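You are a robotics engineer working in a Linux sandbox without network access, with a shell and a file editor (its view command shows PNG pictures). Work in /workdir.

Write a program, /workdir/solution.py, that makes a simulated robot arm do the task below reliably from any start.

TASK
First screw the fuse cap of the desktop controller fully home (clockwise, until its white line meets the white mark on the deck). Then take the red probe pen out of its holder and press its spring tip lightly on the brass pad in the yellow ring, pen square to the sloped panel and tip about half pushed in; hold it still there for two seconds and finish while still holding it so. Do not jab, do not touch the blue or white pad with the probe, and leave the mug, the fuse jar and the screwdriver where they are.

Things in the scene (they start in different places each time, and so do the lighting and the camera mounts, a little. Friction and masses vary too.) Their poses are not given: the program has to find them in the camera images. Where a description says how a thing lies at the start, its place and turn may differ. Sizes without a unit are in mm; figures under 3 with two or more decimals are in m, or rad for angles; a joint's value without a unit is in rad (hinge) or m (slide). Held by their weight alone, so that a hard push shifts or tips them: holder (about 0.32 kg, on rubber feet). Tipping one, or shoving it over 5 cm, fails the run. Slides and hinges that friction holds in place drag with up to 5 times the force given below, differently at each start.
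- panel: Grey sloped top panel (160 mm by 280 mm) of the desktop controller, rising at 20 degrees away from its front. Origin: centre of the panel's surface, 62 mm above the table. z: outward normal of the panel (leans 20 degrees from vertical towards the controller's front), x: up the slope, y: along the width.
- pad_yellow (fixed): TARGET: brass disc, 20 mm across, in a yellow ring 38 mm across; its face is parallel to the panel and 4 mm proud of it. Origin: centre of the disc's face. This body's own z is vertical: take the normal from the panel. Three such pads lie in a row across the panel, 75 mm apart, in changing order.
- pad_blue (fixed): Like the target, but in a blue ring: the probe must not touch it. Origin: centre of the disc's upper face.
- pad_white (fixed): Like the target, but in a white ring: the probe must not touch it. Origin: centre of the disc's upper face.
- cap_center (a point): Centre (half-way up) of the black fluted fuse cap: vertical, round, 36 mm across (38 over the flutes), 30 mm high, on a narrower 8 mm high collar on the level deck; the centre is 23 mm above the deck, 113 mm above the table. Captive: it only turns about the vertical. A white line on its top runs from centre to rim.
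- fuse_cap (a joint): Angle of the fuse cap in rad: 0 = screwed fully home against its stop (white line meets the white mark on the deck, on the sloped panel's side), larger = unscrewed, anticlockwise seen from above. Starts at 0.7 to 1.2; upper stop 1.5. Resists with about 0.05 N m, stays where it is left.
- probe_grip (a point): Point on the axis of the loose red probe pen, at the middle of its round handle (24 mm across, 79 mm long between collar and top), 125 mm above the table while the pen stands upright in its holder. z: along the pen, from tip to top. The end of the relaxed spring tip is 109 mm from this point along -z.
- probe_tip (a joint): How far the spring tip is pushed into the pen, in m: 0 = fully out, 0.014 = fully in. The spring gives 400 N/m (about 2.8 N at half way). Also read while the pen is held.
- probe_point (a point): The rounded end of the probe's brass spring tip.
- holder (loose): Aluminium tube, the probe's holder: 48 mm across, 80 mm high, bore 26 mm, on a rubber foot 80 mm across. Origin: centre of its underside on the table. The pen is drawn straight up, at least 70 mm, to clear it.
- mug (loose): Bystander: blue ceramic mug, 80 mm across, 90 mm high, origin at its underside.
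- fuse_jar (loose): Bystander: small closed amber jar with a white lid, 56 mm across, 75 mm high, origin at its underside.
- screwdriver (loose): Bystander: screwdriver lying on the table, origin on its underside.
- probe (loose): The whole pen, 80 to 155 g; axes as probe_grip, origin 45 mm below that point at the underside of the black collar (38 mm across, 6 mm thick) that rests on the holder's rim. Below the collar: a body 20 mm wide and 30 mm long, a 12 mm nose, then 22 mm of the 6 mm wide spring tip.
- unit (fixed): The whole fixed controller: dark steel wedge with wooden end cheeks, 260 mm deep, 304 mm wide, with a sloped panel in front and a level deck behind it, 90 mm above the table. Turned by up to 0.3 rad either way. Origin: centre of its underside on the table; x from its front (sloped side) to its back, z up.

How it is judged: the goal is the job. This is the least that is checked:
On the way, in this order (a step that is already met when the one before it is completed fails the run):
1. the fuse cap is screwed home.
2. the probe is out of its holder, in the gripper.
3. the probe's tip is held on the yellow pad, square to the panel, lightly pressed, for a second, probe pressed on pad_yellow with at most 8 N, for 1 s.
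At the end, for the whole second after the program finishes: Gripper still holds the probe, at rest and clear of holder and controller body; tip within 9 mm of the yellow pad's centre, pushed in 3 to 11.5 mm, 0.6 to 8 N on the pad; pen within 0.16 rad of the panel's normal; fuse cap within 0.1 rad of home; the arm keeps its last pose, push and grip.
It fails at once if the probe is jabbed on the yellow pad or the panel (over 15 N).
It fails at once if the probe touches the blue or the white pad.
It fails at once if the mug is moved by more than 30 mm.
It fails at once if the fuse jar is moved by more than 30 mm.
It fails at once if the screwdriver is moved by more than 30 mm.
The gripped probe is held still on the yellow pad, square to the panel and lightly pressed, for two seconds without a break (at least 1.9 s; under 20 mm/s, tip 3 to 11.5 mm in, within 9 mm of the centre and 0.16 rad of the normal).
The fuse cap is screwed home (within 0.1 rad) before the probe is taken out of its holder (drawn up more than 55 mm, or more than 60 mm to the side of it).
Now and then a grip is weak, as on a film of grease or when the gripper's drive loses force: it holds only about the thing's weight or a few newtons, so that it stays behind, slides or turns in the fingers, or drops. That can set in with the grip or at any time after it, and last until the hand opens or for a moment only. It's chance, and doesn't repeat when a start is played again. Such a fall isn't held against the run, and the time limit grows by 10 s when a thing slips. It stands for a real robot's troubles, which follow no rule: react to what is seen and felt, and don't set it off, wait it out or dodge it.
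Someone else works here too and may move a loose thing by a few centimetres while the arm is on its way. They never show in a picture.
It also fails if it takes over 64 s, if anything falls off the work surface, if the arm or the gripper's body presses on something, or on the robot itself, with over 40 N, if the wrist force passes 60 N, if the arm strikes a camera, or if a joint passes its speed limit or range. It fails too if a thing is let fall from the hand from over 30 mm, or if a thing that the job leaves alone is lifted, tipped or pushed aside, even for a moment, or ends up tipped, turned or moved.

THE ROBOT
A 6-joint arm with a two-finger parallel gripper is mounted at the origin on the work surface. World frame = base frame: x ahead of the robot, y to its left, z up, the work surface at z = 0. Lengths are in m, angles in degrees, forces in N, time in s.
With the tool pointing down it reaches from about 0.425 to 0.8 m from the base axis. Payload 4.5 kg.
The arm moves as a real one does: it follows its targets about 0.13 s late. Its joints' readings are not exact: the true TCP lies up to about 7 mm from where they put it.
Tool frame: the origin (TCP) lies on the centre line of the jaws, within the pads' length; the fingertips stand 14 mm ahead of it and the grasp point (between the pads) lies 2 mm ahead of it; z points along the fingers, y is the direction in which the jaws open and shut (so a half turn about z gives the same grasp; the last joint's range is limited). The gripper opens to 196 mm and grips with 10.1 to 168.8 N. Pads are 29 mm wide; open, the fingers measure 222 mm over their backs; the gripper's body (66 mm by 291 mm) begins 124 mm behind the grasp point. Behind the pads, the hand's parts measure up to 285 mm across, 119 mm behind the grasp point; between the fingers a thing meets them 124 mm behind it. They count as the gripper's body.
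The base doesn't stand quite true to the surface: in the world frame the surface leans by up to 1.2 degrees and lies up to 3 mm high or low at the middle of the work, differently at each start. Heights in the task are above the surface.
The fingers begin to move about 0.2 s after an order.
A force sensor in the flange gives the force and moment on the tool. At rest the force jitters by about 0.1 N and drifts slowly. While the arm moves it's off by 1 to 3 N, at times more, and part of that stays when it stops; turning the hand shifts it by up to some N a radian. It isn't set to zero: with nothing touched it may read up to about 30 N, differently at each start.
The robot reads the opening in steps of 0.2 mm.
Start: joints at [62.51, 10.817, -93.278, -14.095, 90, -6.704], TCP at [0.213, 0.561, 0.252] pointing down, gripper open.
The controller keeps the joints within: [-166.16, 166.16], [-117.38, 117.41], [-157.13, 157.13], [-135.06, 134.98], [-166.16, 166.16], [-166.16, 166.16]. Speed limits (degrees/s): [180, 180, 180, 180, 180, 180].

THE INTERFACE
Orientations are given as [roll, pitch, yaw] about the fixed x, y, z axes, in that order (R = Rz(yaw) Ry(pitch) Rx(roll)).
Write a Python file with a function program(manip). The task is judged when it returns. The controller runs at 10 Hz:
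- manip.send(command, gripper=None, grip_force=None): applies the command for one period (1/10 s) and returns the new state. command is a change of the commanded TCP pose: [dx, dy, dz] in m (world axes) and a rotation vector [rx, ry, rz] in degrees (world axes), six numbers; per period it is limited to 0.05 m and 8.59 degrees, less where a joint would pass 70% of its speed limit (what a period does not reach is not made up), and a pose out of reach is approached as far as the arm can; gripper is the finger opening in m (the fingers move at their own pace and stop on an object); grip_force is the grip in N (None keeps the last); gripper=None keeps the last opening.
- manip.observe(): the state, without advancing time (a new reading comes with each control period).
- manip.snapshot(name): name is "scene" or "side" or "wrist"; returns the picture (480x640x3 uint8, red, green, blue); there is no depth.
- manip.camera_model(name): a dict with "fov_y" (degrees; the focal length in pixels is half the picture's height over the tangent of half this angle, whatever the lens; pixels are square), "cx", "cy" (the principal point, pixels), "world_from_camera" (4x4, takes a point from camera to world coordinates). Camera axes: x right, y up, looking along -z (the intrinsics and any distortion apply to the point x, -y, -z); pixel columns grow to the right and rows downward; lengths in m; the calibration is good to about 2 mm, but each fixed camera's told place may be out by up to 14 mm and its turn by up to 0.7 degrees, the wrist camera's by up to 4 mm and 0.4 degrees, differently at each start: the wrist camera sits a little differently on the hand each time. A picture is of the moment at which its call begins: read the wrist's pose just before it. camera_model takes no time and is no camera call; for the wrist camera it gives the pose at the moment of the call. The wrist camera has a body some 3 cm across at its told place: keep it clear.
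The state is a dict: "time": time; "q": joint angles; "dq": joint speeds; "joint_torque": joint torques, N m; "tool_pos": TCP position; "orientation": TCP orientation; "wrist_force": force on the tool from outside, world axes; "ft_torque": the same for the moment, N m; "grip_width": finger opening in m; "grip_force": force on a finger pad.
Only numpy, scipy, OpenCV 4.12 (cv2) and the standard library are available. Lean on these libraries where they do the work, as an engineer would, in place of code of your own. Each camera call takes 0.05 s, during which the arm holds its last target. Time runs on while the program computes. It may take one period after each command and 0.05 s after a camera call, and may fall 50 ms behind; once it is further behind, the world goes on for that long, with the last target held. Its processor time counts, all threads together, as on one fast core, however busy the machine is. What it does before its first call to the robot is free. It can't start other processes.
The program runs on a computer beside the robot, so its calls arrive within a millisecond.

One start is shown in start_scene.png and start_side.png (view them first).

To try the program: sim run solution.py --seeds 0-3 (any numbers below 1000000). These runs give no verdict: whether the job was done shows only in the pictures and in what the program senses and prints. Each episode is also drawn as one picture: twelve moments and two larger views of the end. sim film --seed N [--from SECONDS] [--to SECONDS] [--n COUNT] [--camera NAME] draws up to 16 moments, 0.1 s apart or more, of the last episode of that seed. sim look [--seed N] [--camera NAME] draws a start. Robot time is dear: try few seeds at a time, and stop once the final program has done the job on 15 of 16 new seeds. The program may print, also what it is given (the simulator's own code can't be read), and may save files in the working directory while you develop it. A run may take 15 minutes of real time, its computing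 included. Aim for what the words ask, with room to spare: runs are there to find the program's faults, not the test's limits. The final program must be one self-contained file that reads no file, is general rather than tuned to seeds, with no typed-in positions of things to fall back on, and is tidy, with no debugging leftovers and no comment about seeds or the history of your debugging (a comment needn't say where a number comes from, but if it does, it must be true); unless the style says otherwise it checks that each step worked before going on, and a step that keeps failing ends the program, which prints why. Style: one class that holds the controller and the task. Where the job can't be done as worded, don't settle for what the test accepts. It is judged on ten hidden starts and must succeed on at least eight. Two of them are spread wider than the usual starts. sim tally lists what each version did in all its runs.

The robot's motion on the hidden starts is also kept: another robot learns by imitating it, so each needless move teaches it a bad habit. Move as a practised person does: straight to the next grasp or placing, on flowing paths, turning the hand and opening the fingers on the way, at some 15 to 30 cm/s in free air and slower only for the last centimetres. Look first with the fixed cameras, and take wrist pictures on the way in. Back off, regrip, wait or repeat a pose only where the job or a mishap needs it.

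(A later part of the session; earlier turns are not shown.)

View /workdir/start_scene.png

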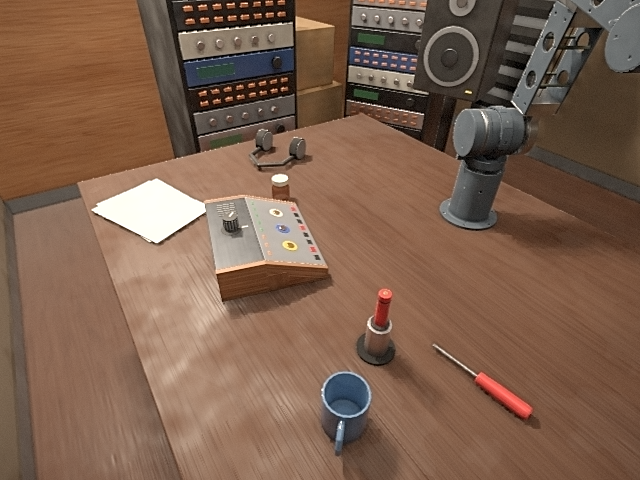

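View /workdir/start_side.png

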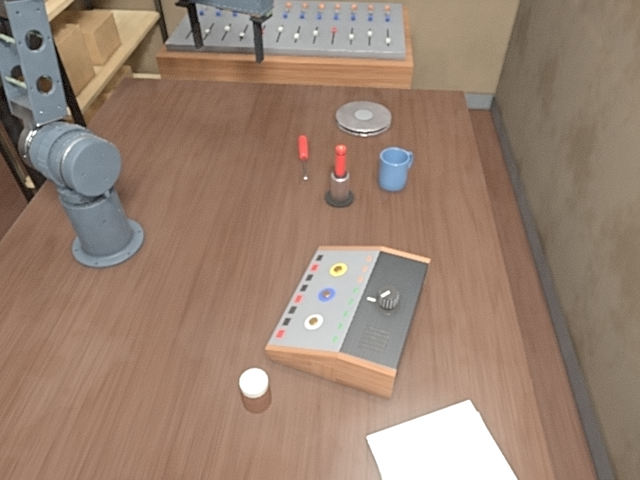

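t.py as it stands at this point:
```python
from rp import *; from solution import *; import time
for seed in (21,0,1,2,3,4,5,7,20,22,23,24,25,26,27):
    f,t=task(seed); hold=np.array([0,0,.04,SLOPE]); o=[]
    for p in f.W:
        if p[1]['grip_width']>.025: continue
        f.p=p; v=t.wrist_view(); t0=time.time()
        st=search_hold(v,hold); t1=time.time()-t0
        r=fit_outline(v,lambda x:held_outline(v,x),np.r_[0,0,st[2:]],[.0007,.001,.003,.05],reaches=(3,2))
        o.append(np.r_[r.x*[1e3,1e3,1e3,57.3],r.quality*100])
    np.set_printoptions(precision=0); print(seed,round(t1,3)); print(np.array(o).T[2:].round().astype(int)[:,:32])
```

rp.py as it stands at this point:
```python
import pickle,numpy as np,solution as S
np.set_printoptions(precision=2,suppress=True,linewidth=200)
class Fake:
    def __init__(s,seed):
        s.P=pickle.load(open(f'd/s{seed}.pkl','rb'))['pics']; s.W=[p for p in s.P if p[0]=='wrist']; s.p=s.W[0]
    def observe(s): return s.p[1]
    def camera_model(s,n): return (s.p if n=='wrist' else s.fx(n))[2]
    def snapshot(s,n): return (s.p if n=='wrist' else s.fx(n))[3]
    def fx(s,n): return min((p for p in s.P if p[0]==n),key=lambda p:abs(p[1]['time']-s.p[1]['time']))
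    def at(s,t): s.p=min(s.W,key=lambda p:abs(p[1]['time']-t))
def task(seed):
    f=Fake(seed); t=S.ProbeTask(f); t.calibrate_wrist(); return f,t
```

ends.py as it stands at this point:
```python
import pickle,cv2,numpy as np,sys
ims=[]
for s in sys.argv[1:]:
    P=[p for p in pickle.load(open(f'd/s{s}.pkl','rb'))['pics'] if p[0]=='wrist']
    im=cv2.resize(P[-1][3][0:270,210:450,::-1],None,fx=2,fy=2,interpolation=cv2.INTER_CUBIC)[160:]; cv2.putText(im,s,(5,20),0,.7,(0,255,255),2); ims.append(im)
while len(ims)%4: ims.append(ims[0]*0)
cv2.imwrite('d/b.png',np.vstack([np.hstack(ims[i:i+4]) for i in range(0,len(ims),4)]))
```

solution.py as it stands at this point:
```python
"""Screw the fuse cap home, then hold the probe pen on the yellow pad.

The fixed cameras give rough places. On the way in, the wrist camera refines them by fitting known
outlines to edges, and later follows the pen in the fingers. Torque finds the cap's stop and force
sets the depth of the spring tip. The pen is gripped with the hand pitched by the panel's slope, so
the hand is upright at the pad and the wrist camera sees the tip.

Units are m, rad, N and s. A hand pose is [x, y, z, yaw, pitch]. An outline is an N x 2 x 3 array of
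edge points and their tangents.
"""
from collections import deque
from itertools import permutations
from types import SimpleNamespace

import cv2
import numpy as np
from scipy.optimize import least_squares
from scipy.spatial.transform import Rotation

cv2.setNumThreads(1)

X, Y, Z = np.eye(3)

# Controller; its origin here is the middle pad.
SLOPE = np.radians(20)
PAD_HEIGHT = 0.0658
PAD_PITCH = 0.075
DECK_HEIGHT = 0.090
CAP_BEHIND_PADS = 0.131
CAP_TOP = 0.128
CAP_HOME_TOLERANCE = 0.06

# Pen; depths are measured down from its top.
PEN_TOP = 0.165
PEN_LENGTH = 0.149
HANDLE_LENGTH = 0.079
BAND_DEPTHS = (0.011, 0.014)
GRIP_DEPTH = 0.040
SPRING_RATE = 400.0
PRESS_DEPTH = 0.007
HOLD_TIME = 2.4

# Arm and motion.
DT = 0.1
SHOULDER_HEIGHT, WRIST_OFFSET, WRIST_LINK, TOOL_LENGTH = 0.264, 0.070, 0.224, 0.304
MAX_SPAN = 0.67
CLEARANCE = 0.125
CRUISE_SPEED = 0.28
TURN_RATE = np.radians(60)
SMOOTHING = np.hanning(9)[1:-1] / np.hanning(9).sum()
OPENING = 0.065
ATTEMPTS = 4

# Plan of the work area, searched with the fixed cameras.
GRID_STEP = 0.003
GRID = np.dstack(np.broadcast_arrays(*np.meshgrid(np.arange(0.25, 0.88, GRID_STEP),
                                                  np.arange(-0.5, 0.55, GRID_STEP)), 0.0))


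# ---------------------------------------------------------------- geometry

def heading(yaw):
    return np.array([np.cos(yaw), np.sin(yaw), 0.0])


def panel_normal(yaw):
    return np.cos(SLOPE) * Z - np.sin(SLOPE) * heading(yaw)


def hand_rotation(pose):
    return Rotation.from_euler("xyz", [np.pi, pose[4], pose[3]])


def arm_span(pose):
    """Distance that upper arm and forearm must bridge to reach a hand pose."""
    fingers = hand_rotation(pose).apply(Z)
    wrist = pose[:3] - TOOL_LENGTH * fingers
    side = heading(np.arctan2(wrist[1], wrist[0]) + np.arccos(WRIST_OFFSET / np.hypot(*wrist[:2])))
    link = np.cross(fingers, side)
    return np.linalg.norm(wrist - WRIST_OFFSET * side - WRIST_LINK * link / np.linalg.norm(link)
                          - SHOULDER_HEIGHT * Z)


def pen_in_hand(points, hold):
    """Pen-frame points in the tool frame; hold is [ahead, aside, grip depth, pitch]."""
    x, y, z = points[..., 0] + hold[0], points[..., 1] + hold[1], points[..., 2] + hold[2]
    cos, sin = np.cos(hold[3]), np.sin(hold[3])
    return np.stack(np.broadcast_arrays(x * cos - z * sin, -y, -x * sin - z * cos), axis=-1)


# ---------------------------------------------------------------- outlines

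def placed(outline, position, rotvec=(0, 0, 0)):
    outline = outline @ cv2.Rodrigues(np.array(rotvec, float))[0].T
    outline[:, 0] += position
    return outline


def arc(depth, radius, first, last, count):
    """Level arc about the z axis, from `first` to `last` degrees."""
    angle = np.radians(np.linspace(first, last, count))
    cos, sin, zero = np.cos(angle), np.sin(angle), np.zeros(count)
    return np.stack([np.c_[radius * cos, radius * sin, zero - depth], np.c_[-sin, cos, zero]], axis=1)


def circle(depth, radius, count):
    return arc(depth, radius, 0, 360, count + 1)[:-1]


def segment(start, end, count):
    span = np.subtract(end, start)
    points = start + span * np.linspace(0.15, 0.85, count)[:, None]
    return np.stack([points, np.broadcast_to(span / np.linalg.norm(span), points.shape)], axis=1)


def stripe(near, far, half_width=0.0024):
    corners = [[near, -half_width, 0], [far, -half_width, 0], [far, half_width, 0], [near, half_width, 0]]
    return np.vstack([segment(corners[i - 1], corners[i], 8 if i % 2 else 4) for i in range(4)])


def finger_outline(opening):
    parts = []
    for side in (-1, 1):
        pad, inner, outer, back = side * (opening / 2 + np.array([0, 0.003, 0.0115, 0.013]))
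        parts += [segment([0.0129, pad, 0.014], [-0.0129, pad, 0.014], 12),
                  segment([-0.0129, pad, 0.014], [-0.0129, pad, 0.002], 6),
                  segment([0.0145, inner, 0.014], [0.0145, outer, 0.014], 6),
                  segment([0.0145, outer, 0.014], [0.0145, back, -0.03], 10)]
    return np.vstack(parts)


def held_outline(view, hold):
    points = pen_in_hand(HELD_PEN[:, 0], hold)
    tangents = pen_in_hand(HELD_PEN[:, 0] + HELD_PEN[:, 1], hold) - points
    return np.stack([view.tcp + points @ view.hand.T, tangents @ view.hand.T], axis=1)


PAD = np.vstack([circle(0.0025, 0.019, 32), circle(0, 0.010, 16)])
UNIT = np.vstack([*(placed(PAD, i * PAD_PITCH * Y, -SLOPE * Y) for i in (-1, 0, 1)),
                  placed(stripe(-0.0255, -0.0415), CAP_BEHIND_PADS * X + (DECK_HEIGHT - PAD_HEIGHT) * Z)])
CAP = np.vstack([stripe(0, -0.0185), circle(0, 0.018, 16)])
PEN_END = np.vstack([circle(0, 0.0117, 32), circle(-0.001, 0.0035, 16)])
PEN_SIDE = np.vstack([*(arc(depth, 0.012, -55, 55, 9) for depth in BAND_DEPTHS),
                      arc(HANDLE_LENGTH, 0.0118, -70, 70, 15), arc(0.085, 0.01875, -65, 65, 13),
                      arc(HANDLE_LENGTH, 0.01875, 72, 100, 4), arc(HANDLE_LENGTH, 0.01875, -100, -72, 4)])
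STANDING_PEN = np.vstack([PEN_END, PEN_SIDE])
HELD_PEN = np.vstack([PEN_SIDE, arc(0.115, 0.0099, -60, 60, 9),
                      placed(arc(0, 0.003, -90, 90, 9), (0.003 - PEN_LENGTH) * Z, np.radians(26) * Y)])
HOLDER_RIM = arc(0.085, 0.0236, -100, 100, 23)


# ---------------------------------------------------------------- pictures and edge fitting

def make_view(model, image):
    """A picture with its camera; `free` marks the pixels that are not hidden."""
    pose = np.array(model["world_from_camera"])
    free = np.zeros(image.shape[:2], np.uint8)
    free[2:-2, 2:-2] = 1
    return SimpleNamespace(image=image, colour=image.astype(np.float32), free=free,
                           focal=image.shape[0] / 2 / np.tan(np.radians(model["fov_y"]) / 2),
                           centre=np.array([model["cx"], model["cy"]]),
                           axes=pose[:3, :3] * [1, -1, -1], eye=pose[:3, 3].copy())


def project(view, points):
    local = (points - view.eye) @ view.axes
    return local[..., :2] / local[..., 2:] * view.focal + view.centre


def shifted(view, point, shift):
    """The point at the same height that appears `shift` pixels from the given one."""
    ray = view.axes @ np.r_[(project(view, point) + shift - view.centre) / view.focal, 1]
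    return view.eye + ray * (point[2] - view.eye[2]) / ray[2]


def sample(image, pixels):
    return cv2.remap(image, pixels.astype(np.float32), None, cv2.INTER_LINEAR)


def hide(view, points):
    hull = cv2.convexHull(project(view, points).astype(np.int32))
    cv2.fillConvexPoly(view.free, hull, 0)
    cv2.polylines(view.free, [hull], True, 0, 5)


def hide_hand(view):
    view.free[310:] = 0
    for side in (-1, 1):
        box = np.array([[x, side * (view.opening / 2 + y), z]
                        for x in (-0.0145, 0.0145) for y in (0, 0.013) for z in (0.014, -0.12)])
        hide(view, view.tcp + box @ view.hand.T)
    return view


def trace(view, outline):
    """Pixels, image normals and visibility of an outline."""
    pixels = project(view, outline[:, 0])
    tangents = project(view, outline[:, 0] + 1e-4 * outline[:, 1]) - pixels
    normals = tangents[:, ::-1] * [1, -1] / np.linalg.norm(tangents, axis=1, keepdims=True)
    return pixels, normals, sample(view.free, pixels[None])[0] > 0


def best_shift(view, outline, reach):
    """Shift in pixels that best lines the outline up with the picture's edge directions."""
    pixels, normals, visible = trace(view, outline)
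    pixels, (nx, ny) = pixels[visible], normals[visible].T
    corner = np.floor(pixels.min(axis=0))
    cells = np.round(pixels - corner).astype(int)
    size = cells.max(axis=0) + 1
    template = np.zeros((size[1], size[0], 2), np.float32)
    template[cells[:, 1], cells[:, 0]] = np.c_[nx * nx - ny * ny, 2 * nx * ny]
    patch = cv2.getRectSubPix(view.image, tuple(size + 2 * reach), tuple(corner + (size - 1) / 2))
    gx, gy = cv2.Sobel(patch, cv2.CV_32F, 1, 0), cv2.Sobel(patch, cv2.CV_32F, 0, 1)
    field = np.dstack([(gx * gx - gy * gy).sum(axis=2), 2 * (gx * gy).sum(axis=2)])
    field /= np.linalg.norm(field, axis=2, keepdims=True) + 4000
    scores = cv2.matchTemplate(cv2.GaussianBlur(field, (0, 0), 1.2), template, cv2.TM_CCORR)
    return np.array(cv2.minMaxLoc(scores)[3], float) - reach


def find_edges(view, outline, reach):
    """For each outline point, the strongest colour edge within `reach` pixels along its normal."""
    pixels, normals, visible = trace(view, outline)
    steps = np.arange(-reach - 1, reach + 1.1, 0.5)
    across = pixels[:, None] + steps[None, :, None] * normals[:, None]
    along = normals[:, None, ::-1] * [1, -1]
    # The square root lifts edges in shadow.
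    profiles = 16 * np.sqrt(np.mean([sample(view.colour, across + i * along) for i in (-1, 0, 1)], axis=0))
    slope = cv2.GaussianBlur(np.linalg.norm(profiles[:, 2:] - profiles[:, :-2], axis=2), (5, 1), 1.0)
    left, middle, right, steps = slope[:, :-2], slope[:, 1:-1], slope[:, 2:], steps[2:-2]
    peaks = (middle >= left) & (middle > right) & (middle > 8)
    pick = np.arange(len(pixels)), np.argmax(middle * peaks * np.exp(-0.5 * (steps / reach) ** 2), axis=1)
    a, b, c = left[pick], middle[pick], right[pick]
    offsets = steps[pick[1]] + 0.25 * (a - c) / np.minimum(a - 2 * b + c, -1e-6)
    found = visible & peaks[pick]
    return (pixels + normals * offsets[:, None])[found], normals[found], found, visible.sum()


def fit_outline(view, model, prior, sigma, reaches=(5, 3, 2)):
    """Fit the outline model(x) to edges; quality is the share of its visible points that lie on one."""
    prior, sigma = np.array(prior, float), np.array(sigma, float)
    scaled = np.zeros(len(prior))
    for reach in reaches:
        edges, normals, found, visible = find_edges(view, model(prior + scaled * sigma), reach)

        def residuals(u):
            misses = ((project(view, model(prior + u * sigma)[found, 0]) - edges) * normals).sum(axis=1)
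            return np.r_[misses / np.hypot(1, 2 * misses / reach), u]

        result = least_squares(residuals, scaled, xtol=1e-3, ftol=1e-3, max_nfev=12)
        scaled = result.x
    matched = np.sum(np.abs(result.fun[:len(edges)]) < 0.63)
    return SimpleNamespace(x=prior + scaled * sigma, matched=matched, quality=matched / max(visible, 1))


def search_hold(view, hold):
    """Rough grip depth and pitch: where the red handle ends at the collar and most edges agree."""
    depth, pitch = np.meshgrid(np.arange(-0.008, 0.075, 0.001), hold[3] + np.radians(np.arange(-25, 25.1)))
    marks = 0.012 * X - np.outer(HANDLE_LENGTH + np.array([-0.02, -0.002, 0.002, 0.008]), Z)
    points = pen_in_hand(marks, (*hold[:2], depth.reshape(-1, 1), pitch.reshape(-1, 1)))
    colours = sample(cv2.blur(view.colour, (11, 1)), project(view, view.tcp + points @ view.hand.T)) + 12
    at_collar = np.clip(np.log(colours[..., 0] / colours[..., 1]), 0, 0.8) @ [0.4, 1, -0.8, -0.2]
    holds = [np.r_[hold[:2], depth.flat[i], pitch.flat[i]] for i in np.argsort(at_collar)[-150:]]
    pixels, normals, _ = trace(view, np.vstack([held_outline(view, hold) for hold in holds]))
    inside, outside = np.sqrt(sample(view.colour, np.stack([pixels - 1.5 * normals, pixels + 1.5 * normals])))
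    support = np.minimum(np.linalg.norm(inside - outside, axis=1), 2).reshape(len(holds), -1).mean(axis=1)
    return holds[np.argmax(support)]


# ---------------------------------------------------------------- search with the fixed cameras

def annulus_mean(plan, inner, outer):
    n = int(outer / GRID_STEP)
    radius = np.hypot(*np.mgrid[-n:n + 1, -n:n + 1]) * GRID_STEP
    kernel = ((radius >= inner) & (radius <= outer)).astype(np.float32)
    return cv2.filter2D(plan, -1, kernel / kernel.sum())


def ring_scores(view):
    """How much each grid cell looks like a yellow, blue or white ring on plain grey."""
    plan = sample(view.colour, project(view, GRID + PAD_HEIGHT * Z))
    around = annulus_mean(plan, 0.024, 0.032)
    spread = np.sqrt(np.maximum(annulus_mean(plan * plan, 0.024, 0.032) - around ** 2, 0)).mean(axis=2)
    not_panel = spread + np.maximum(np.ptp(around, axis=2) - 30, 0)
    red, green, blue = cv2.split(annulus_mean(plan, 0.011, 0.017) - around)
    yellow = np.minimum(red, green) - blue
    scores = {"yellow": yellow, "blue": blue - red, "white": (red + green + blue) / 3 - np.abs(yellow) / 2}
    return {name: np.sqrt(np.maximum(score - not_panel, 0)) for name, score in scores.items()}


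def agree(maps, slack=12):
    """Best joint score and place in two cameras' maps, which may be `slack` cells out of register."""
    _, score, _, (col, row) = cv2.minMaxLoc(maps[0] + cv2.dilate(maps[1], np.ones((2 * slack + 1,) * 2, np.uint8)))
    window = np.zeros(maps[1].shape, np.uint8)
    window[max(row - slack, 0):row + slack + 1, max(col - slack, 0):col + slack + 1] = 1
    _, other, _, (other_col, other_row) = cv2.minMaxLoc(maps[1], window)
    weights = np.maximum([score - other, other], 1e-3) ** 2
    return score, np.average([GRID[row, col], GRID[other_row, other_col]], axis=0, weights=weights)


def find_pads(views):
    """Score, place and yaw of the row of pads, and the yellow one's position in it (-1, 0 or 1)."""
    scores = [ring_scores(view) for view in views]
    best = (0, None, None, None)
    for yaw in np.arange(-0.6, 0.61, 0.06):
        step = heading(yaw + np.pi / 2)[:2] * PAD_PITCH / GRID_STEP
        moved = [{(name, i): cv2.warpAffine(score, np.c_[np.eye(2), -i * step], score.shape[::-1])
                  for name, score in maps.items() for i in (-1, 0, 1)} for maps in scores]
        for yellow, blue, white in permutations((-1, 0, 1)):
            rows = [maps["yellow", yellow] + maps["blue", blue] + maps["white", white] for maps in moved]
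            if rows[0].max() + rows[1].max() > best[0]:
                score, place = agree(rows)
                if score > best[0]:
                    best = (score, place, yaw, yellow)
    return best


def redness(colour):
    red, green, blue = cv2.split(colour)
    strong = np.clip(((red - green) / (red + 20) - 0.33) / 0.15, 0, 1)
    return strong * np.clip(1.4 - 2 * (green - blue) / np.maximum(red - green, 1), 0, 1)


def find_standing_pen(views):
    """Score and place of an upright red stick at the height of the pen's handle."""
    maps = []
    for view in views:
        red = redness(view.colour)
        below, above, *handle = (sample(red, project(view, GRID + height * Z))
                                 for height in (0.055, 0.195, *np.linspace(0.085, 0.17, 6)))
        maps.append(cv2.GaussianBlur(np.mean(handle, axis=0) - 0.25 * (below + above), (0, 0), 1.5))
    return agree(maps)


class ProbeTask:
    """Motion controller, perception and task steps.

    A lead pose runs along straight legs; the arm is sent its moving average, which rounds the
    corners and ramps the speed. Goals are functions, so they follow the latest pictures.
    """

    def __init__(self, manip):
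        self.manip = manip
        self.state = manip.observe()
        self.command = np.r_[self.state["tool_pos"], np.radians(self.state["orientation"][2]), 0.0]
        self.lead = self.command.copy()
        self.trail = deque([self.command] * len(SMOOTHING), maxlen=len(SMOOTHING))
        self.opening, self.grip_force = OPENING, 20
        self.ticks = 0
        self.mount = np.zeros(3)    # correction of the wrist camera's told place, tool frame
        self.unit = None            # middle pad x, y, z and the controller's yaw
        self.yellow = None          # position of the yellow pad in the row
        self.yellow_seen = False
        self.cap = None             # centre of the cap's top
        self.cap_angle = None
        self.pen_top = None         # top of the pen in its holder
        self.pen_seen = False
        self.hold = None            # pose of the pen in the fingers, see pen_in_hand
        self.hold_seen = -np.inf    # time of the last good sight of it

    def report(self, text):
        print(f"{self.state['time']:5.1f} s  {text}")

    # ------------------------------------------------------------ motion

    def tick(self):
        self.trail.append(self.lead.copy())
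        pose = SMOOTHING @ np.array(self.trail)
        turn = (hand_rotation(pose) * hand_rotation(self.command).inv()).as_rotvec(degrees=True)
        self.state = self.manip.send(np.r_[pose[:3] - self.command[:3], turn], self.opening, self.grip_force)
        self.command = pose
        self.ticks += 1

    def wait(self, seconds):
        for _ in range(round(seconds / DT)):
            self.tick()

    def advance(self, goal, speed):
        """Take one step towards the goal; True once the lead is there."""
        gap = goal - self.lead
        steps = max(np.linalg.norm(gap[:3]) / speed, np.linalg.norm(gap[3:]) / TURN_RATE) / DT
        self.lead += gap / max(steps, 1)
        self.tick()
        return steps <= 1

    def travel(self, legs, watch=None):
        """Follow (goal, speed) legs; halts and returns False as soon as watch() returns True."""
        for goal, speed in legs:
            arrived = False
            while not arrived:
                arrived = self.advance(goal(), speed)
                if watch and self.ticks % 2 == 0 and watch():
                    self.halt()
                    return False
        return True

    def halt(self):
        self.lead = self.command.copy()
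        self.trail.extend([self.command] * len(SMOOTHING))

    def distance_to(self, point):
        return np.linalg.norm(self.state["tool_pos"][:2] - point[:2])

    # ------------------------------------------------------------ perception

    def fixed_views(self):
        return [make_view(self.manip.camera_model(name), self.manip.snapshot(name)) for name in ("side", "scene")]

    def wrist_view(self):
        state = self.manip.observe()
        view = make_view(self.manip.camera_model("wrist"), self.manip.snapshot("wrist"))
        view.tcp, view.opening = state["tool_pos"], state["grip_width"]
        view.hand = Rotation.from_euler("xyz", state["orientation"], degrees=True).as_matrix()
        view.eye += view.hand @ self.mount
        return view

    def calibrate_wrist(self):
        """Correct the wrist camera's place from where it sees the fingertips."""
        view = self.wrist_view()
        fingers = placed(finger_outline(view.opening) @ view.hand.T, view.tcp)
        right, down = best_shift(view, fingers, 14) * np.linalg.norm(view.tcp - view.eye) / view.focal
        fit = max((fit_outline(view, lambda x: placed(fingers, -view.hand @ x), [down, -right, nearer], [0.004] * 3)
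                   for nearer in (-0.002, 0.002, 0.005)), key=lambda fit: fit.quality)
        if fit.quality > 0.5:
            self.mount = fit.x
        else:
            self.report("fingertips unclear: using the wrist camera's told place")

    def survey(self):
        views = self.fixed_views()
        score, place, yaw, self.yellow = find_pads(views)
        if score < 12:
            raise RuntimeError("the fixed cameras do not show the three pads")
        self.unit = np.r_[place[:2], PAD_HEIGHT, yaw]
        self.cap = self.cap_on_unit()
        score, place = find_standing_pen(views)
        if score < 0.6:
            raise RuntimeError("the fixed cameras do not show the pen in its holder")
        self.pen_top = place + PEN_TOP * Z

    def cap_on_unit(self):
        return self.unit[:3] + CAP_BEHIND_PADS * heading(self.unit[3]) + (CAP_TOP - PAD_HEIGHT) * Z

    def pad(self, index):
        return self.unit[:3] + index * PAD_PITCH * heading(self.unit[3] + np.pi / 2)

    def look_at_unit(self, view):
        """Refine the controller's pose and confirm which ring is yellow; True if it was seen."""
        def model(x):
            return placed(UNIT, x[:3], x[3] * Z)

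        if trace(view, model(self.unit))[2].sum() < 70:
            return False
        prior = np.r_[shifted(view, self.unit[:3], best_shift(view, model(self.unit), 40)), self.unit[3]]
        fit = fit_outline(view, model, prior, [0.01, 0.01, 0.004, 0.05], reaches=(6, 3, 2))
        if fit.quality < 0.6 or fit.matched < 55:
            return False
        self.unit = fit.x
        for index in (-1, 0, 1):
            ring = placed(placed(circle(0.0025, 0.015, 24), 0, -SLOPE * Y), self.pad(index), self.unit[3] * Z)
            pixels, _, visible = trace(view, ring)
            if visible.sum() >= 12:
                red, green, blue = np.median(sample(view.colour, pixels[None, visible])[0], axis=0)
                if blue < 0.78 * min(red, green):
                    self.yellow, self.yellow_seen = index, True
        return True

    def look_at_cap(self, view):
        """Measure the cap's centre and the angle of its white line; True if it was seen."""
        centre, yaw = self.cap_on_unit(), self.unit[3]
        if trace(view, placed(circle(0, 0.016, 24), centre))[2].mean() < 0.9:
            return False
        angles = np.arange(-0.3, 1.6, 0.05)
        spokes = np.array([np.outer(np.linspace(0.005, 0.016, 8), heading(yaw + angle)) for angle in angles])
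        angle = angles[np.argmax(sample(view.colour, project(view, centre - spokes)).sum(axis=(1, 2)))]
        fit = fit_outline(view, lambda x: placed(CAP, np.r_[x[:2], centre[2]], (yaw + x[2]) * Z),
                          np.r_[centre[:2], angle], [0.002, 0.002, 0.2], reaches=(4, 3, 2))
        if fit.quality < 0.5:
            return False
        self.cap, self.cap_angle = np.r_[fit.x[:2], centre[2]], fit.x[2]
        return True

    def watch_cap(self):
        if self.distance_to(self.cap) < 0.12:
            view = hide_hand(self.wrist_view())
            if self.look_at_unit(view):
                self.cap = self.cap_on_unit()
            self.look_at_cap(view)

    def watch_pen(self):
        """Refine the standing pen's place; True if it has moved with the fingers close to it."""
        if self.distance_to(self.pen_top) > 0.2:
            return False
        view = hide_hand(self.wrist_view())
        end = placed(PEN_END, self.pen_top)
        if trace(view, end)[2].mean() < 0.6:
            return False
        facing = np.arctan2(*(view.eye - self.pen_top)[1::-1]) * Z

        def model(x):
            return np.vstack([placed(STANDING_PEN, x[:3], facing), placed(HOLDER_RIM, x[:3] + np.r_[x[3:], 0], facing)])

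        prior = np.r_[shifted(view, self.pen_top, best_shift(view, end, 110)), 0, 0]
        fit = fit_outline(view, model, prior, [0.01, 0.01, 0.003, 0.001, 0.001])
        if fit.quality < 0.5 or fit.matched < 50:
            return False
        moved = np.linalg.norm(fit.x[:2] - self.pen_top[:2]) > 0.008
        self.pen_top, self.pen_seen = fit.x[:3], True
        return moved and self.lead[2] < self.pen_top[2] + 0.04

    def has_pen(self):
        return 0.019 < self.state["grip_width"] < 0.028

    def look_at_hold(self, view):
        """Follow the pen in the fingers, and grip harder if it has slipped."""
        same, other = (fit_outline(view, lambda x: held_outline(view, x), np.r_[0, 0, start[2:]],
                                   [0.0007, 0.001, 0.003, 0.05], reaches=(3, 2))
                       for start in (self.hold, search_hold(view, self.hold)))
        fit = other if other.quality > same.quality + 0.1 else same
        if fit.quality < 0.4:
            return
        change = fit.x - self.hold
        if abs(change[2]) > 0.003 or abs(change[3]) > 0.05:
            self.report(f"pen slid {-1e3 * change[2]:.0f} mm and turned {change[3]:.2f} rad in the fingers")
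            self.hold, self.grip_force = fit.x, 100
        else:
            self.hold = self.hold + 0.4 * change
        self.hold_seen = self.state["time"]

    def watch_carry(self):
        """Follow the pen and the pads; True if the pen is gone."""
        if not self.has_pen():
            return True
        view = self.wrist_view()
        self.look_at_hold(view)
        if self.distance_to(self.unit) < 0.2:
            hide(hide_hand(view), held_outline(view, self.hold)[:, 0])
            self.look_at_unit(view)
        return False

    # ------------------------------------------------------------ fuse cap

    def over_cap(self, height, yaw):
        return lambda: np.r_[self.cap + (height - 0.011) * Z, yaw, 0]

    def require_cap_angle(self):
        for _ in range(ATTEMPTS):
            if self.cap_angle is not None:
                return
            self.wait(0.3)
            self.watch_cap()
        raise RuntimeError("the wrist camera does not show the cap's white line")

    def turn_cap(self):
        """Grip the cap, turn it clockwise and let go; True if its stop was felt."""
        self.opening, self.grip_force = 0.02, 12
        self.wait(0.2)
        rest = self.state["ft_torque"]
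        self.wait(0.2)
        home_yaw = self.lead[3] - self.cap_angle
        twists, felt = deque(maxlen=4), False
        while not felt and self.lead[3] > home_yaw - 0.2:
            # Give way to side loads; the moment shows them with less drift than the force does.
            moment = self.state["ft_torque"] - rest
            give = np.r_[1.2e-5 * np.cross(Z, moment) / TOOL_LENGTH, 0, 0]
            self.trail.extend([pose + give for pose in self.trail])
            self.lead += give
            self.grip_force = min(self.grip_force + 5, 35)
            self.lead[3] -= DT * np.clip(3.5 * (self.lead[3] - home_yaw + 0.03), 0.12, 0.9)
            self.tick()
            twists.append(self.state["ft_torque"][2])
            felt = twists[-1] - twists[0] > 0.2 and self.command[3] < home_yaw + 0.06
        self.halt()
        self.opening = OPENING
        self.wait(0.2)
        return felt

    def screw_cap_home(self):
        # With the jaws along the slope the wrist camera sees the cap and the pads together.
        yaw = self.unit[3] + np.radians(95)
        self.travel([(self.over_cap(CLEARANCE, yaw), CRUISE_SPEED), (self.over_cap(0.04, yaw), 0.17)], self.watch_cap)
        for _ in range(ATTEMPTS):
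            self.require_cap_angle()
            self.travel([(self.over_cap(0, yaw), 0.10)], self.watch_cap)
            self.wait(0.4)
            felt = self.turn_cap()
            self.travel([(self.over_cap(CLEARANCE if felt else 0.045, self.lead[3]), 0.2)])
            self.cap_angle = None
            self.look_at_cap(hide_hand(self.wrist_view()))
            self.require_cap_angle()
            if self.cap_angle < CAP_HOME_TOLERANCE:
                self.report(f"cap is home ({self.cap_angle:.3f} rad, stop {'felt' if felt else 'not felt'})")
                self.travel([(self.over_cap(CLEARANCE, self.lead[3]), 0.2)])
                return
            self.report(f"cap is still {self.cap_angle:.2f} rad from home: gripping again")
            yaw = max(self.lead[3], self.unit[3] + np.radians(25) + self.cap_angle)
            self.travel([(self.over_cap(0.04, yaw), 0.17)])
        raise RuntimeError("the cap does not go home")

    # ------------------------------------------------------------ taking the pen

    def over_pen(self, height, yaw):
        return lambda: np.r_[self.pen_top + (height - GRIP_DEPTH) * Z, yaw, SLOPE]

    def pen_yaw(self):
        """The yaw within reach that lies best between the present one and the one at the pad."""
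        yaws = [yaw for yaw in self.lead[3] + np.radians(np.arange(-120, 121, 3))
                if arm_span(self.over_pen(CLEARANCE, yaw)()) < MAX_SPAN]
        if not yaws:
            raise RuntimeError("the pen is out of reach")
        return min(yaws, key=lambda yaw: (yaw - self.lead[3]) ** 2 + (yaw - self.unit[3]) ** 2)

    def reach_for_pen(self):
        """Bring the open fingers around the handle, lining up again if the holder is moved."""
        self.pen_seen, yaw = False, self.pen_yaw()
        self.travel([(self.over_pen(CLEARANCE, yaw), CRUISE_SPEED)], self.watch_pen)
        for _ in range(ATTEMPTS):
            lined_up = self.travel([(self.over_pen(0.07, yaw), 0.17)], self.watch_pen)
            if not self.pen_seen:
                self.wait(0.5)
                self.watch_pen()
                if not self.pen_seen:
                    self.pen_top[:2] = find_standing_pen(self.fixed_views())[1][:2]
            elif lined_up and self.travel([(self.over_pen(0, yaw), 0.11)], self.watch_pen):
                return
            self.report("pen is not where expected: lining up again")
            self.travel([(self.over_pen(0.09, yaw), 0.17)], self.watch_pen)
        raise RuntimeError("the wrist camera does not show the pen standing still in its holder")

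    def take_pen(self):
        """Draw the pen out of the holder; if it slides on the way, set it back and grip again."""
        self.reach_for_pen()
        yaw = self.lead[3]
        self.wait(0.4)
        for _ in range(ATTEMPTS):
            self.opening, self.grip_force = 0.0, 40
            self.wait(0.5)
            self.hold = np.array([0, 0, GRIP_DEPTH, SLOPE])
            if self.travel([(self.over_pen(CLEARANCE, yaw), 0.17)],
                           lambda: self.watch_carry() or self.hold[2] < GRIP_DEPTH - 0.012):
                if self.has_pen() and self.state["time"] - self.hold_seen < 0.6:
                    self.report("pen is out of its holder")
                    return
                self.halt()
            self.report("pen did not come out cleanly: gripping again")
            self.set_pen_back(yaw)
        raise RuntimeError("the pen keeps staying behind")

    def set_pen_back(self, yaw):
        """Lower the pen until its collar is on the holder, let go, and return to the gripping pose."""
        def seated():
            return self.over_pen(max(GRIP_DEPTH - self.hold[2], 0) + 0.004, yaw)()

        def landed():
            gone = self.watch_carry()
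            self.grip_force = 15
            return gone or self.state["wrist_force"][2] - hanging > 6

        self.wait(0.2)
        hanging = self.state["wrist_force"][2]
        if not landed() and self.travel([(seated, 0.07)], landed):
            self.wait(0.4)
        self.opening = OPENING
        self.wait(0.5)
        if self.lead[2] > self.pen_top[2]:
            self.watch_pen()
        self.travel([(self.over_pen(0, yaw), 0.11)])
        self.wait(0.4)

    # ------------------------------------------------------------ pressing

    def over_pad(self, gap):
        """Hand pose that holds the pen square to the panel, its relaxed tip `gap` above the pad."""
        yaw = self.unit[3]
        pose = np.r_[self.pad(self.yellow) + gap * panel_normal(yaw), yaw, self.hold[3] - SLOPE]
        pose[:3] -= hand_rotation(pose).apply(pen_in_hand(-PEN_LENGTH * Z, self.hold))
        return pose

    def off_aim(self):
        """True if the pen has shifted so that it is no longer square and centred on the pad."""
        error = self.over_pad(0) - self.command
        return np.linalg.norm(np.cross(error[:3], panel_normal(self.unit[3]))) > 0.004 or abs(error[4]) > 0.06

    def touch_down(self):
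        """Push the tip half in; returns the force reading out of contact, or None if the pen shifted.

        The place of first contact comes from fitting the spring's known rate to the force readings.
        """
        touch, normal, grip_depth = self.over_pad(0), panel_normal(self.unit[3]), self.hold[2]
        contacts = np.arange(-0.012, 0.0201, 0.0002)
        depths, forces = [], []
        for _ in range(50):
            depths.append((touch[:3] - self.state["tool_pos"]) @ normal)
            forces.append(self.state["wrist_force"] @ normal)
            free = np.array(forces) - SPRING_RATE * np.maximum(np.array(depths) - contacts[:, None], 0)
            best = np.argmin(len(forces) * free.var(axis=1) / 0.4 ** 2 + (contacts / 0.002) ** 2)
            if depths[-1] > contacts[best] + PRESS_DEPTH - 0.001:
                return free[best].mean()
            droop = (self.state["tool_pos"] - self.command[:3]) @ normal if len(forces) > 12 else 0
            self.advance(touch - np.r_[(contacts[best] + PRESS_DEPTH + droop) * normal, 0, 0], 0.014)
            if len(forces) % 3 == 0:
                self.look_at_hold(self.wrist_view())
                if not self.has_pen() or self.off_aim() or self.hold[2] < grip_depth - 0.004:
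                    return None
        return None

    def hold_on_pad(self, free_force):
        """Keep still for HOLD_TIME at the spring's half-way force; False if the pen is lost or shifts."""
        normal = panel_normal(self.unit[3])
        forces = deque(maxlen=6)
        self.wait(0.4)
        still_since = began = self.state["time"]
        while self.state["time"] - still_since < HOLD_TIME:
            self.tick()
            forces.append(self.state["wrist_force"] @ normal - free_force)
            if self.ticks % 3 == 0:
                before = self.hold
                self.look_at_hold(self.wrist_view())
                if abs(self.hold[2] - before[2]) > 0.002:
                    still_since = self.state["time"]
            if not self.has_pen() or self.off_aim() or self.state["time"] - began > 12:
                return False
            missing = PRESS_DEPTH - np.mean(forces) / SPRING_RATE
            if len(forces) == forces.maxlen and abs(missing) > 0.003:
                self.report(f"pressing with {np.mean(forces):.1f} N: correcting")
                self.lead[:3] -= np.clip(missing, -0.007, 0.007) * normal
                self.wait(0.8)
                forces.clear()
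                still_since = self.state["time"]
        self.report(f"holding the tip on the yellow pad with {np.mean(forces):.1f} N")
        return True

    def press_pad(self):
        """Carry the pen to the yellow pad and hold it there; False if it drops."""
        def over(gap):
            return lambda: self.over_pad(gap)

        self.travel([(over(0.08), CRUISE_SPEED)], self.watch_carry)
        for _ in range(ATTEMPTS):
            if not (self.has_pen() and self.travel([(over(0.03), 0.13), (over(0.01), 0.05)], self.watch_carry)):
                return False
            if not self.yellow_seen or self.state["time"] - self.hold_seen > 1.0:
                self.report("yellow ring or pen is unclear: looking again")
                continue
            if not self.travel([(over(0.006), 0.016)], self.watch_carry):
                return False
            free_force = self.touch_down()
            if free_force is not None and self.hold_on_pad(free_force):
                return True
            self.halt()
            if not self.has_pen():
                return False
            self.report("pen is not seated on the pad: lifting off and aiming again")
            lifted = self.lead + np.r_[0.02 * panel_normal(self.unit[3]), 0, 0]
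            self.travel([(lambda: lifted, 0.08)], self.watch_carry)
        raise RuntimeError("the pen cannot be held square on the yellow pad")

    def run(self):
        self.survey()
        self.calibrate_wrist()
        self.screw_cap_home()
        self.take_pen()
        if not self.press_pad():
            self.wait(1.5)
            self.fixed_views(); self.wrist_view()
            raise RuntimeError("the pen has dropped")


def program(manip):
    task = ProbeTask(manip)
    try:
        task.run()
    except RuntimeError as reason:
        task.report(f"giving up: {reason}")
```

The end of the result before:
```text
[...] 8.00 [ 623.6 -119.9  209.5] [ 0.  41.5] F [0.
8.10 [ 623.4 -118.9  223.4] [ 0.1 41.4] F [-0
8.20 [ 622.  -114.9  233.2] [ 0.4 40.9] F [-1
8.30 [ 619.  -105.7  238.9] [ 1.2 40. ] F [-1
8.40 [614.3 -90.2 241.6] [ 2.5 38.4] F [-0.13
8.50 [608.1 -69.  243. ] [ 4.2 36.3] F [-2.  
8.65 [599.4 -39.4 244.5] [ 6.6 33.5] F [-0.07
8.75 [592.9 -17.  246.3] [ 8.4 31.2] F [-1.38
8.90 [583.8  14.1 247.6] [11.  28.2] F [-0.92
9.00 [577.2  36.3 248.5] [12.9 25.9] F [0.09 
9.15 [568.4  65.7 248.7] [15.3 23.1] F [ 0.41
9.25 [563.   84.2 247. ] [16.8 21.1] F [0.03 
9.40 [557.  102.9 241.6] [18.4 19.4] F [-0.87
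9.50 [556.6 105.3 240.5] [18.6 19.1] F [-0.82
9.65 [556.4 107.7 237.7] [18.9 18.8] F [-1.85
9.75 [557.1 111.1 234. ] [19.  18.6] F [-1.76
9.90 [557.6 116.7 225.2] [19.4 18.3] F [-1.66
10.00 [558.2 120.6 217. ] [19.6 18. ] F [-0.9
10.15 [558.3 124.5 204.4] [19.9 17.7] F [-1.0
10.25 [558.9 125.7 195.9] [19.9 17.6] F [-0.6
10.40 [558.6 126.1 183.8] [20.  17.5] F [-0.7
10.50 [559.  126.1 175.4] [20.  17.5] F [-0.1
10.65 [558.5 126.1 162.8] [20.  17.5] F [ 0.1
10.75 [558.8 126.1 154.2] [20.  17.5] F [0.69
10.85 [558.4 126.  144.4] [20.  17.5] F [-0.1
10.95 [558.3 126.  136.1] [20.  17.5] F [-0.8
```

```bash
cd /workdir; python3 - <<'E'
s=open('solution.py').read()
def rep(a,b,n=1):
    global s
    assert s.count(a)>=1,a
    s=s.replace(a,b)
def between(a,b,new):
    global s
    i=s.index(a); j=s.index(b,i); s=s[:i]+new+s[j:]
rep('''def held_outline(view, hold):
    points = pen_in_hand(HELD_PEN[:, 0], hold)
    tangents = pen_in_hand(HELD_PEN[:, 0] + HELD_PEN[:, 1], hold) - points''','''def held(view, outline, hold):
    """An outline of the pen, placed in the fingers as they are in this wrist picture."""
    points = pen_in_hand(outline[:, 0], hold)
    tangents = pen_in_hand(outline[:, 0] + outline[:, 1], hold) - points''')
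rep("def search_hold(view, hold):","def search_hold(view, outline, hold):")
rep("held_outline(view, hold) for hold in holds","held(view, outline, hold) for hold in holds")
rep("HELD_PEN = ","WHOLE_PEN = ")
rep("GRIP_DEPTH = 0.040\n","GRIP_DEPTH = 0.040\nHOLDER_DEPTH = 0.085\n")
rep("arc(0.085,","arc(HOLDER_DEPTH,")
between("    def advance(","    def halt",'''    def advance(self, goal, speed):
        """Take one step towards the goal, turning the hand early; True once the lead is there."""
        gap = goal - self.lead
        turn_steps = np.linalg.norm(gap[3:]) / (TURN_RATE * DT)
        steps = max(np.linalg.norm(gap[:3]) / (speed * DT), turn_steps, 1)
        self.lead[:3] += gap[:3] / steps
        self.lead[3:] += gap[3:] / max(0.7 * steps, turn_steps, 1)
        self.tick()
        return steps == 1

    def travel(self, legs, watch=None):
        """Follow (goal, speed) legs; halts and returns False as soon as watch() returns True."""
        for goal, speed in legs:
            arrived = False
            while not arrived:
                arrived = self.advance(goal(), speed)
                if watch and watch():
                    self.halt()
                    return False
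        return True

''')
rep("        self.ticks = 0\n","        self.pictured = -np.inf     # time of the last wrist picture\n")
rep("        self.ticks += 1\n","")
rep('''        state = self.manip.observe()
        view = make''','''        state = self.manip.observe()
        self.pictured = state["time"]
        view = make''')
rep('''    def wrist_view(self):''','''    def picture_due(self):
        return self.state["time"] - self.pictured > 0.2

    def wrist_view(self):''')
rep("        if self.distance_to(self.cap) < 0.12:","        if self.picture_due() and self.distance_to(self.cap) < 0.12:")
rep('''True if it has moved with the fingers close to it."""
        if self.distance_to(self.pen_top) > 0.2:''','''True if it has moved while the fingers come down around it."""
        if not self.picture_due() or self.distance_to(self.pen_top) > 0.2:''')
rep("> 0.008\n","> 0.010\n"); rep("self.lead[2] < self.pen_top[2] + 0.04","self.lead[2] < self.pen_top[2] + 0.025")
rep("        self.hold_seen = -np.inf    # time of the last good sight of it\n","        self.hold_seen = -np.inf    # time of the last good sight of it\n        self.weak = False           # the pads press far less than ordered\n")
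between("    def look_at_hold","    # ------------------------------------------------------------ fuse cap",'''    def sees_hold(self):
        return self.state["time"] - self.hold_seen < 0.8

    def look_at_hold(self, view):
        """Follow the pen in the fingers; True if it has slipped since the last picture."""
        tip = view.tcp + view.hand @ pen_in_hand(-PEN_LENGTH * Z, self.hold)
        in_holder = self.distance_to(self.pen_top) < 0.02 and tip[2] < self.pen_top[2] - HOLDER_DEPTH
        outline = PEN_SIDE if in_holder else WHOLE_PEN
        same, other = (fit_outline(view, lambda x: held(view, outline, x), np.r_[0, 0, start[2:]],
                                   [0.0007, 0.001, 0.003, 0.05], reaches=(3, 2))
                       for start in (self.hold, search_hold(view, outline, self.hold)))
        fit = other if other.quality > same.quality + 0.15 else same
        if fit.quality < 0.4:
            return False
        change = fit.x - self.hold
        slipped = abs(change[2]) > 0.004 or abs(change[3]) > 0.07
        if slipped:
            self.report(f"pen slid {-1e3 * change[2]:.0f} mm and turned {change[3]:.2f} rad in the fingers")
        self.hold, self.hold_seen = self.hold + (1 if slipped else 0.4) * change, self.state["time"]
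        return slipped

    def watch_grip(self, follow_pads=False):
        """True if the pen is gone, has just slipped, or the grip has just gone weak."""
        if not self.has_pen():
            return True
        was_weak, self.weak = self.weak, self.state["grip_force"] < 14
        trouble = self.weak and not was_weak
        if trouble:
            self.report(f"grip has weakened to {self.state['grip_force']:.0f} N")
        elif self.picture_due():
            view = self.wrist_view()
            trouble = self.look_at_hold(view)
            if follow_pads and self.distance_to(self.unit) < 0.2:
                hide(hide_hand(view), held(view, WHOLE_PEN, self.hold)[:, 0])
                self.look_at_unit(view)
        if trouble:
            self.grip_force = 100
        return trouble

''')
rep('''            rest = self.state["ft_torque"]''' if False else '''        rest = self.state["ft_torque"]\n''','''        rest = self.state\n''')
rep('''            # Give way to side loads; the moment shows them with less drift than the force does.
            moment = self.state["ft_torque"] - rest
            give = np.r_[1.2e-5 * np.cross(Z, moment) / TOOL_LENGTH, 0, 0]
''','''            # Give way to the load; sideways, the moment shows it with less drift than the force does.
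            load = np.cross(Z, self.state["ft_torque"] - rest["ft_torque"]) / TOOL_LENGTH
            load[2] = self.state["wrist_force"][2] - rest["wrist_force"][2]
            give = np.r_[1.2e-5 * load, 0, 0]
''')
between("    def reach_for_pen","    # ------------------------------------------------------------ pressing",'''    def reach_for_pen(self):
        """Bring the open fingers around the handle, lining up again if the holder is moved."""
        self.opening, self.pen_seen, yaw = OPENING, False, self.pen_yaw()
        self.travel([(self.over_pen(CLEARANCE, yaw), CRUISE_SPEED)], self.watch_pen)
        for _ in range(ATTEMPTS):
            self.travel([(self.over_pen(0.07, yaw), 0.17)], self.watch_pen)
            deadline = self.state["time"] + 1
            while not self.pen_seen and self.state["time"] < deadline:
                self.tick()
                self.watch_pen()
            if not self.pen_seen:
                self.report("the wrist camera does not show the pen: looking with the fixed cameras")
                self.locate_pen(self.fixed_views())
                continue
            self.travel([(self.over_pen(0.07, yaw), 0.17)], self.watch_pen)
            if self.travel([(self.over_pen(0, yaw), 0.11)], self.watch_pen):
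                self.wait(0.4)
                return
            self.report("the holder has moved: lining up again")
            self.travel([(self.over_pen(0.09, yaw), 0.17)], self.watch_pen)
        raise RuntimeError("the wrist camera does not show the pen standing still in its holder")

    def draw_pen(self):
        """Grip the pen, draw it up and carry it over the pad; False if that went wrong."""
        def over_holder():
            return self.distance_to(self.pen_top) < 0.005

        def lift_fails():
            self.watch_grip(follow_pads=True)
            return not self.has_pen() or over_holder() and (
                self.weak or not self.sees_hold() or self.hold[2] < GRIP_DEPTH - 0.012)

        self.opening, self.grip_force, self.weak = 0.0, 40, False
        self.wait(0.5)
        self.hold, self.hold_seen = np.array([0, 0, GRIP_DEPTH, SLOPE]), self.state["time"]
        return self.travel([(self.over_pen(CLEARANCE, self.lead[3]), 0.17),
                            (lambda: self.over_pad(0.08), CRUISE_SPEED)], lift_fails)

    def set_pen_back(self, yaw):
        """Lower the pen until its collar is on the holder, let go, and return to the gripping pose."""
        def seated():
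            return self.over_pen(min(GRIP_DEPTH - self.hold[2] + 0.003, height), yaw)()

        def landed():
            self.watch_grip()
            self.grip_force = 20
            return not self.has_pen() or self.state["wrist_force"][2] - hanging > 6

        height = self.lead[2] - self.over_pen(0, yaw)()[2]
        if height > 0.015:
            self.wait(0.3)
            hanging = self.state["wrist_force"][2]
            if self.travel([(self.over_pen(height, yaw), 0.04), (seated, 0.07)], landed):
                self.wait(0.4)
        self.opening = OPENING
        self.wait(0.4)
        if height > 0.07:
            self.reach_for_pen(0.07)
        else:
            self.travel([(self.over_pen(0, yaw), 0.11)])
            self.wait(0.4)

    def take_pen(self):
        self.reach_for_pen(CLEARANCE)
        for _ in range(ATTEMPTS):
            yaw = self.lead[3]
            if self.draw_pen():
                self.report("pen is out of its holder and in the fingers")
                return
            if self.distance_to(self.pen_top) > 0.03:
                raise RuntimeError("the pen has dropped out of the fingers")
            self.report("pen is not firmly held: setting it back and gripping again")
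            self.set_pen_back(yaw)
        raise RuntimeError("the pen keeps staying behind")

''')
rep("def reach_for_pen(self):","def reach_for_pen(self, height):")
rep("self.travel([(self.over_pen(CLEARANCE, yaw), CRUISE_SPEED)], self.watch_pen)","self.travel([(self.over_pen(height, yaw), CRUISE_SPEED)], self.watch_pen)")
rep('''            self.travel([(self.over_pen(0.07, yaw), 0.17)], self.watch_pen)
            if self.travel([(self.over_pen(0, yaw)''','''            if self.travel([(self.over_pen(0, yaw)''')
rep('''                self.tick()
                self.watch_pen()
''','''                self.tick()
                self.watch_pen()
                self.lead = self.over_pen(0.07, yaw)()
''')
rep('''        score, place = find_standing_pen(views)
        if score < 0.6:''','''        self.locate_pen(views)

    def locate_pen(self, views):
        score, place = find_standing_pen(views)
        if score < 0.6:''')
between("    def touch_down","def program",'''    def touch_down(self):
        """Push the tip half in; returns the force reading out of contact, or None if the pen slips."""
        touch, normal = self.over_pad(0), panel_normal(self.unit[3])
        lever = TOOL_LENGTH * np.sin(self.hold[3])
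        side = heading(self.unit[3] + np.pi / 2)
        readings = []
        for _ in range(50):
            depth = (touch[:3] - self.state["tool_pos"]) @ normal
            readings.append([depth, self.state["wrist_force"] @ normal, self.state["ft_torque"] @ side / lever])
            contact, free_force = first_contact(*np.transpose(readings))
            if depth > contact + PRESS_DEPTH - 0.0015:
                return free_force
            self.advance(touch - np.r_[(contact + PRESS_DEPTH) * normal, 0, 0], 0.014)
            if self.watch_grip():
                break
        return None

    def hold_on_pad(self, free_force):
        """Keep still for HOLD_TIME at the spring's half-way force; False if the pen is lost or shifts."""
        normal = panel_normal(self.unit[3])
        forces = deque(maxlen=6)
        self.wait(0.4)
        still_since = began = self.state["time"]
        while self.state["time"] - still_since < HOLD_TIME:
            self.tick()
            forces.append(self.state["wrist_force"] @ normal - free_force)
            if self.watch_grip():
                still_since = self.state["time"]
            if not self.has_pen() or self.off_aim() or self.state["time"] - began > 12:
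                return False
            missing = PRESS_DEPTH - np.mean(forces) / SPRING_RATE
            if len(forces) == forces.maxlen and abs(missing) > 0.003:
                self.report(f"pressing with {np.mean(forces):.1f} N: correcting")
                self.lead[:3] -= 0.7 * np.clip(missing, -PRESS_DEPTH, PRESS_DEPTH) * normal
                self.wait(0.8)
                forces.clear()
                still_since = self.state["time"]
        self.report(f"holding the tip on the yellow pad with {np.mean(forces):.1f} N")
        return True

    def press_pad(self):
        approach = [(lambda gap=gap: self.over_pad(gap), speed)
                    for gap, speed in ((0.03, 0.13), (0.012, 0.05), (0.008, 0.016))]
        for _ in range(ATTEMPTS):
            arrived = self.travel(approach, lambda: self.watch_grip(follow_pads=True))
            if arrived and self.yellow_seen and self.sees_hold():
                free_force = self.touch_down()
                if free_force is not None and self.hold_on_pad(free_force):
                    return
            self.halt()
            if not self.has_pen():
                raise RuntimeError("the pen has dropped out of the fingers")
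            self.report("pen is not surely seated on the yellow pad: lifting off and aiming again")
            lifted = self.lead + np.r_[0.02 * panel_normal(self.unit[3]), 0, 0]
            self.travel([(lambda: lifted, 0.1)], self.watch_grip)
        raise RuntimeError("the pen cannot be held square on the yellow pad")

    def run(self):
        self.survey()
        self.calibrate_wrist()
        self.screw_cap_home()
        self.take_pen()
        self.press_pad()


''')
rep('''class ProbeTask:''','''# ---------------------------------------------------------------- touch

def first_contact(depths, forces, moment_forces):
    """Depth at which the tip met the pad, and the force reading out of contact.

    Both readings rise at the spring's rate after contact. The force is the noisier one; the one from
    the moment marks the onset sharply but then strays, with friction at the tip.
    """
    contacts = np.arange(-0.012, 0.0201, 0.0002)
    spring = SPRING_RATE * np.maximum(depths - contacts[:, None], 0)
    free = forces - spring
    noise = 0.2 + 0.4 * spring
    stray = (moment_forces - np.median(moment_forces[:5]) - spring) / noise
    cost = (len(depths) * free.var(axis=1) / 0.5 ** 2 + np.sum(np.minimum(stray ** 2, 9) + 2 * np.log(noise), axis=1)
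            + (contacts / 0.002) ** 2)
    best = np.argmin(cost)
    return contacts[best], free[best].mean()


class ProbeTask:''')
open('solution.py','w').write(s)
E
cat > t.py <<'E'
import pickle,numpy as np,solution as S
for s in [0,1,2,3,4,5,20,21,22,23,24,25,26,27]+list(range(30,42)):
    L=[o for _,_,o in pickle.load(open(f'd/s{s}.pkl','rb'))['log']]; e=L[-1]; y=np.radians(e['orientation'][2]); n=S.panel_normal(y); side=S.heading(y+np.pi/2)
    i=np.nonzero(np.array([np.linalg.norm(o['tool_pos']-e['tool_pos']) for o in L])>.022)[0][-1]; L=L[i:]
    d=np.array([(e['tool_pos']-o['tool_pos'])@n+.007 for o in L]); F=np.array([o['wrist_force']@n for o in L]); M=np.array([o['ft_torque']@side/.104 for o in L])
    k=np.argmax(d>.005)+1; c,f=S.first_contact(d[:k],F[:k],M[:k]); k2=np.argmax(d>.002)+1; c2,_=S.first_contact(d[:k2],F[:k2],M[:k2])
    print(s,'depth %.1f (early %.1f) force-depth %.1f'%(7-c*1e3,7-c2*1e3,(F[-6:].mean()-f)/.4))
E
python3 t.py
cat > t2.py <<'E'
from rp import *; import solution as S,sys
for seed in [21,5,31,33,36,39,0,4,24,25]:
    f,t=task(seed); t.survey(); print('seed',seed); t.hold=None
    for p in f.W[1:]:
        f.p=p; t.state=p[1]
        if p[1]['grip_width']>.03:
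            t.hold=None
            if abs(p[1]['orientation'][1])>1.5: t.watch_pen()
            continue
        if t.hold is None: t.hold=np.array([0,0,.04,S.SLOPE])
        t.look_at_hold(t.wrist_view())
        if t.hold_seen!=p[1]['time']: print('   unseen',p[1]['time'])
E
python3 t2.py
```

```text
0 depth 6.8 (early 7.0) force-depth 5.9
1 depth 6.6 (early 6.6) force-depth 7.0
2 depth 7.2 (early 7.2) force-depth 6.4
3 depth 6.4 (early 6.2) force-depth 6.9
4 depth 7.2 (early 7.2) force-depth 6.4
5 depth 6.4 (early 6.8) force-depth 6.9
20 depth 7.8 (early 8.0) force-depth 7.3
21 depth 7.8 (early 7.8) force-depth 8.5
22 depth 7.6 (early 7.8) force-depth 7.1
23 depth 7.4 (early 7.0) force-depth 8.3
24 depth 7.4 (early 7.6) force-depth 7.0
25 depth 8.0 (early 8.0) force-depth 7.5
26 depth 8.8 (early 8.8) force-depth 8.8
27 depth 8.4 (early 8.6) force-depth 6.3
30 depth 6.4 (early 6.6) force-depth 5.5
31 depth 8.6 (early 8.6) force-depth 9.9
32 depth 8.0 (early 8.2) force-depth 8.0
33 depth 8.2 (early 8.2) force-depth 6.8
34 depth 8.2 (early 8.2) force-depth 8.1
35 depth 7.8 (early 7.8) force-depth 8.6
36 depth 7.0 (early 6.8) force-depth 6.2
37 depth 7.8 (early 8.0) force-depth 7.3
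38 depth 9.0 (early 9.0) force-depth 9.6
39 depth 7.2 (early 7.0) force-depth 7.5
40 depth 7.6 (early 7.8) force-depth 7.5
41 depth 8.4 (early 8.6) force-depth 8.1
seed 21
 12.1 s  pen slid 22 mm and turned -0.01 rad in the fingers
seed 5
 13.1 s  pen slid 7 mm and turned 0.00 rad in the fingers
seed 31
seed 33
 12.1 s  pen slid 7 mm and turned 0.01 rad in the fingers
 12.4 s  pen slid 24 mm and turned -0.01 rad in the fingers
 15.3 s  pen slid -32 mm and turned -0.02 rad in the fingers
seed 36
 12.7 s  pen slid 18 mm and turned -0.00 rad in the fingers
 13.0 s  pen slid 15 mm and turned -0.00 rad in the fingers
 15.4 s  pen slid -36 mm and turned -0.00 rad in the fingers
seed 39
 12.6 s  pen slid 10 mm and turned 0.01 rad in the fingers
 12.9 s  pen slid 25 mm and turned -0.00 rad in the fingers
 13.1 s  pen slid 13 mm and turned 0.02 rad in the fingers
seed 0
seed 4
seed 24
seed 25
```

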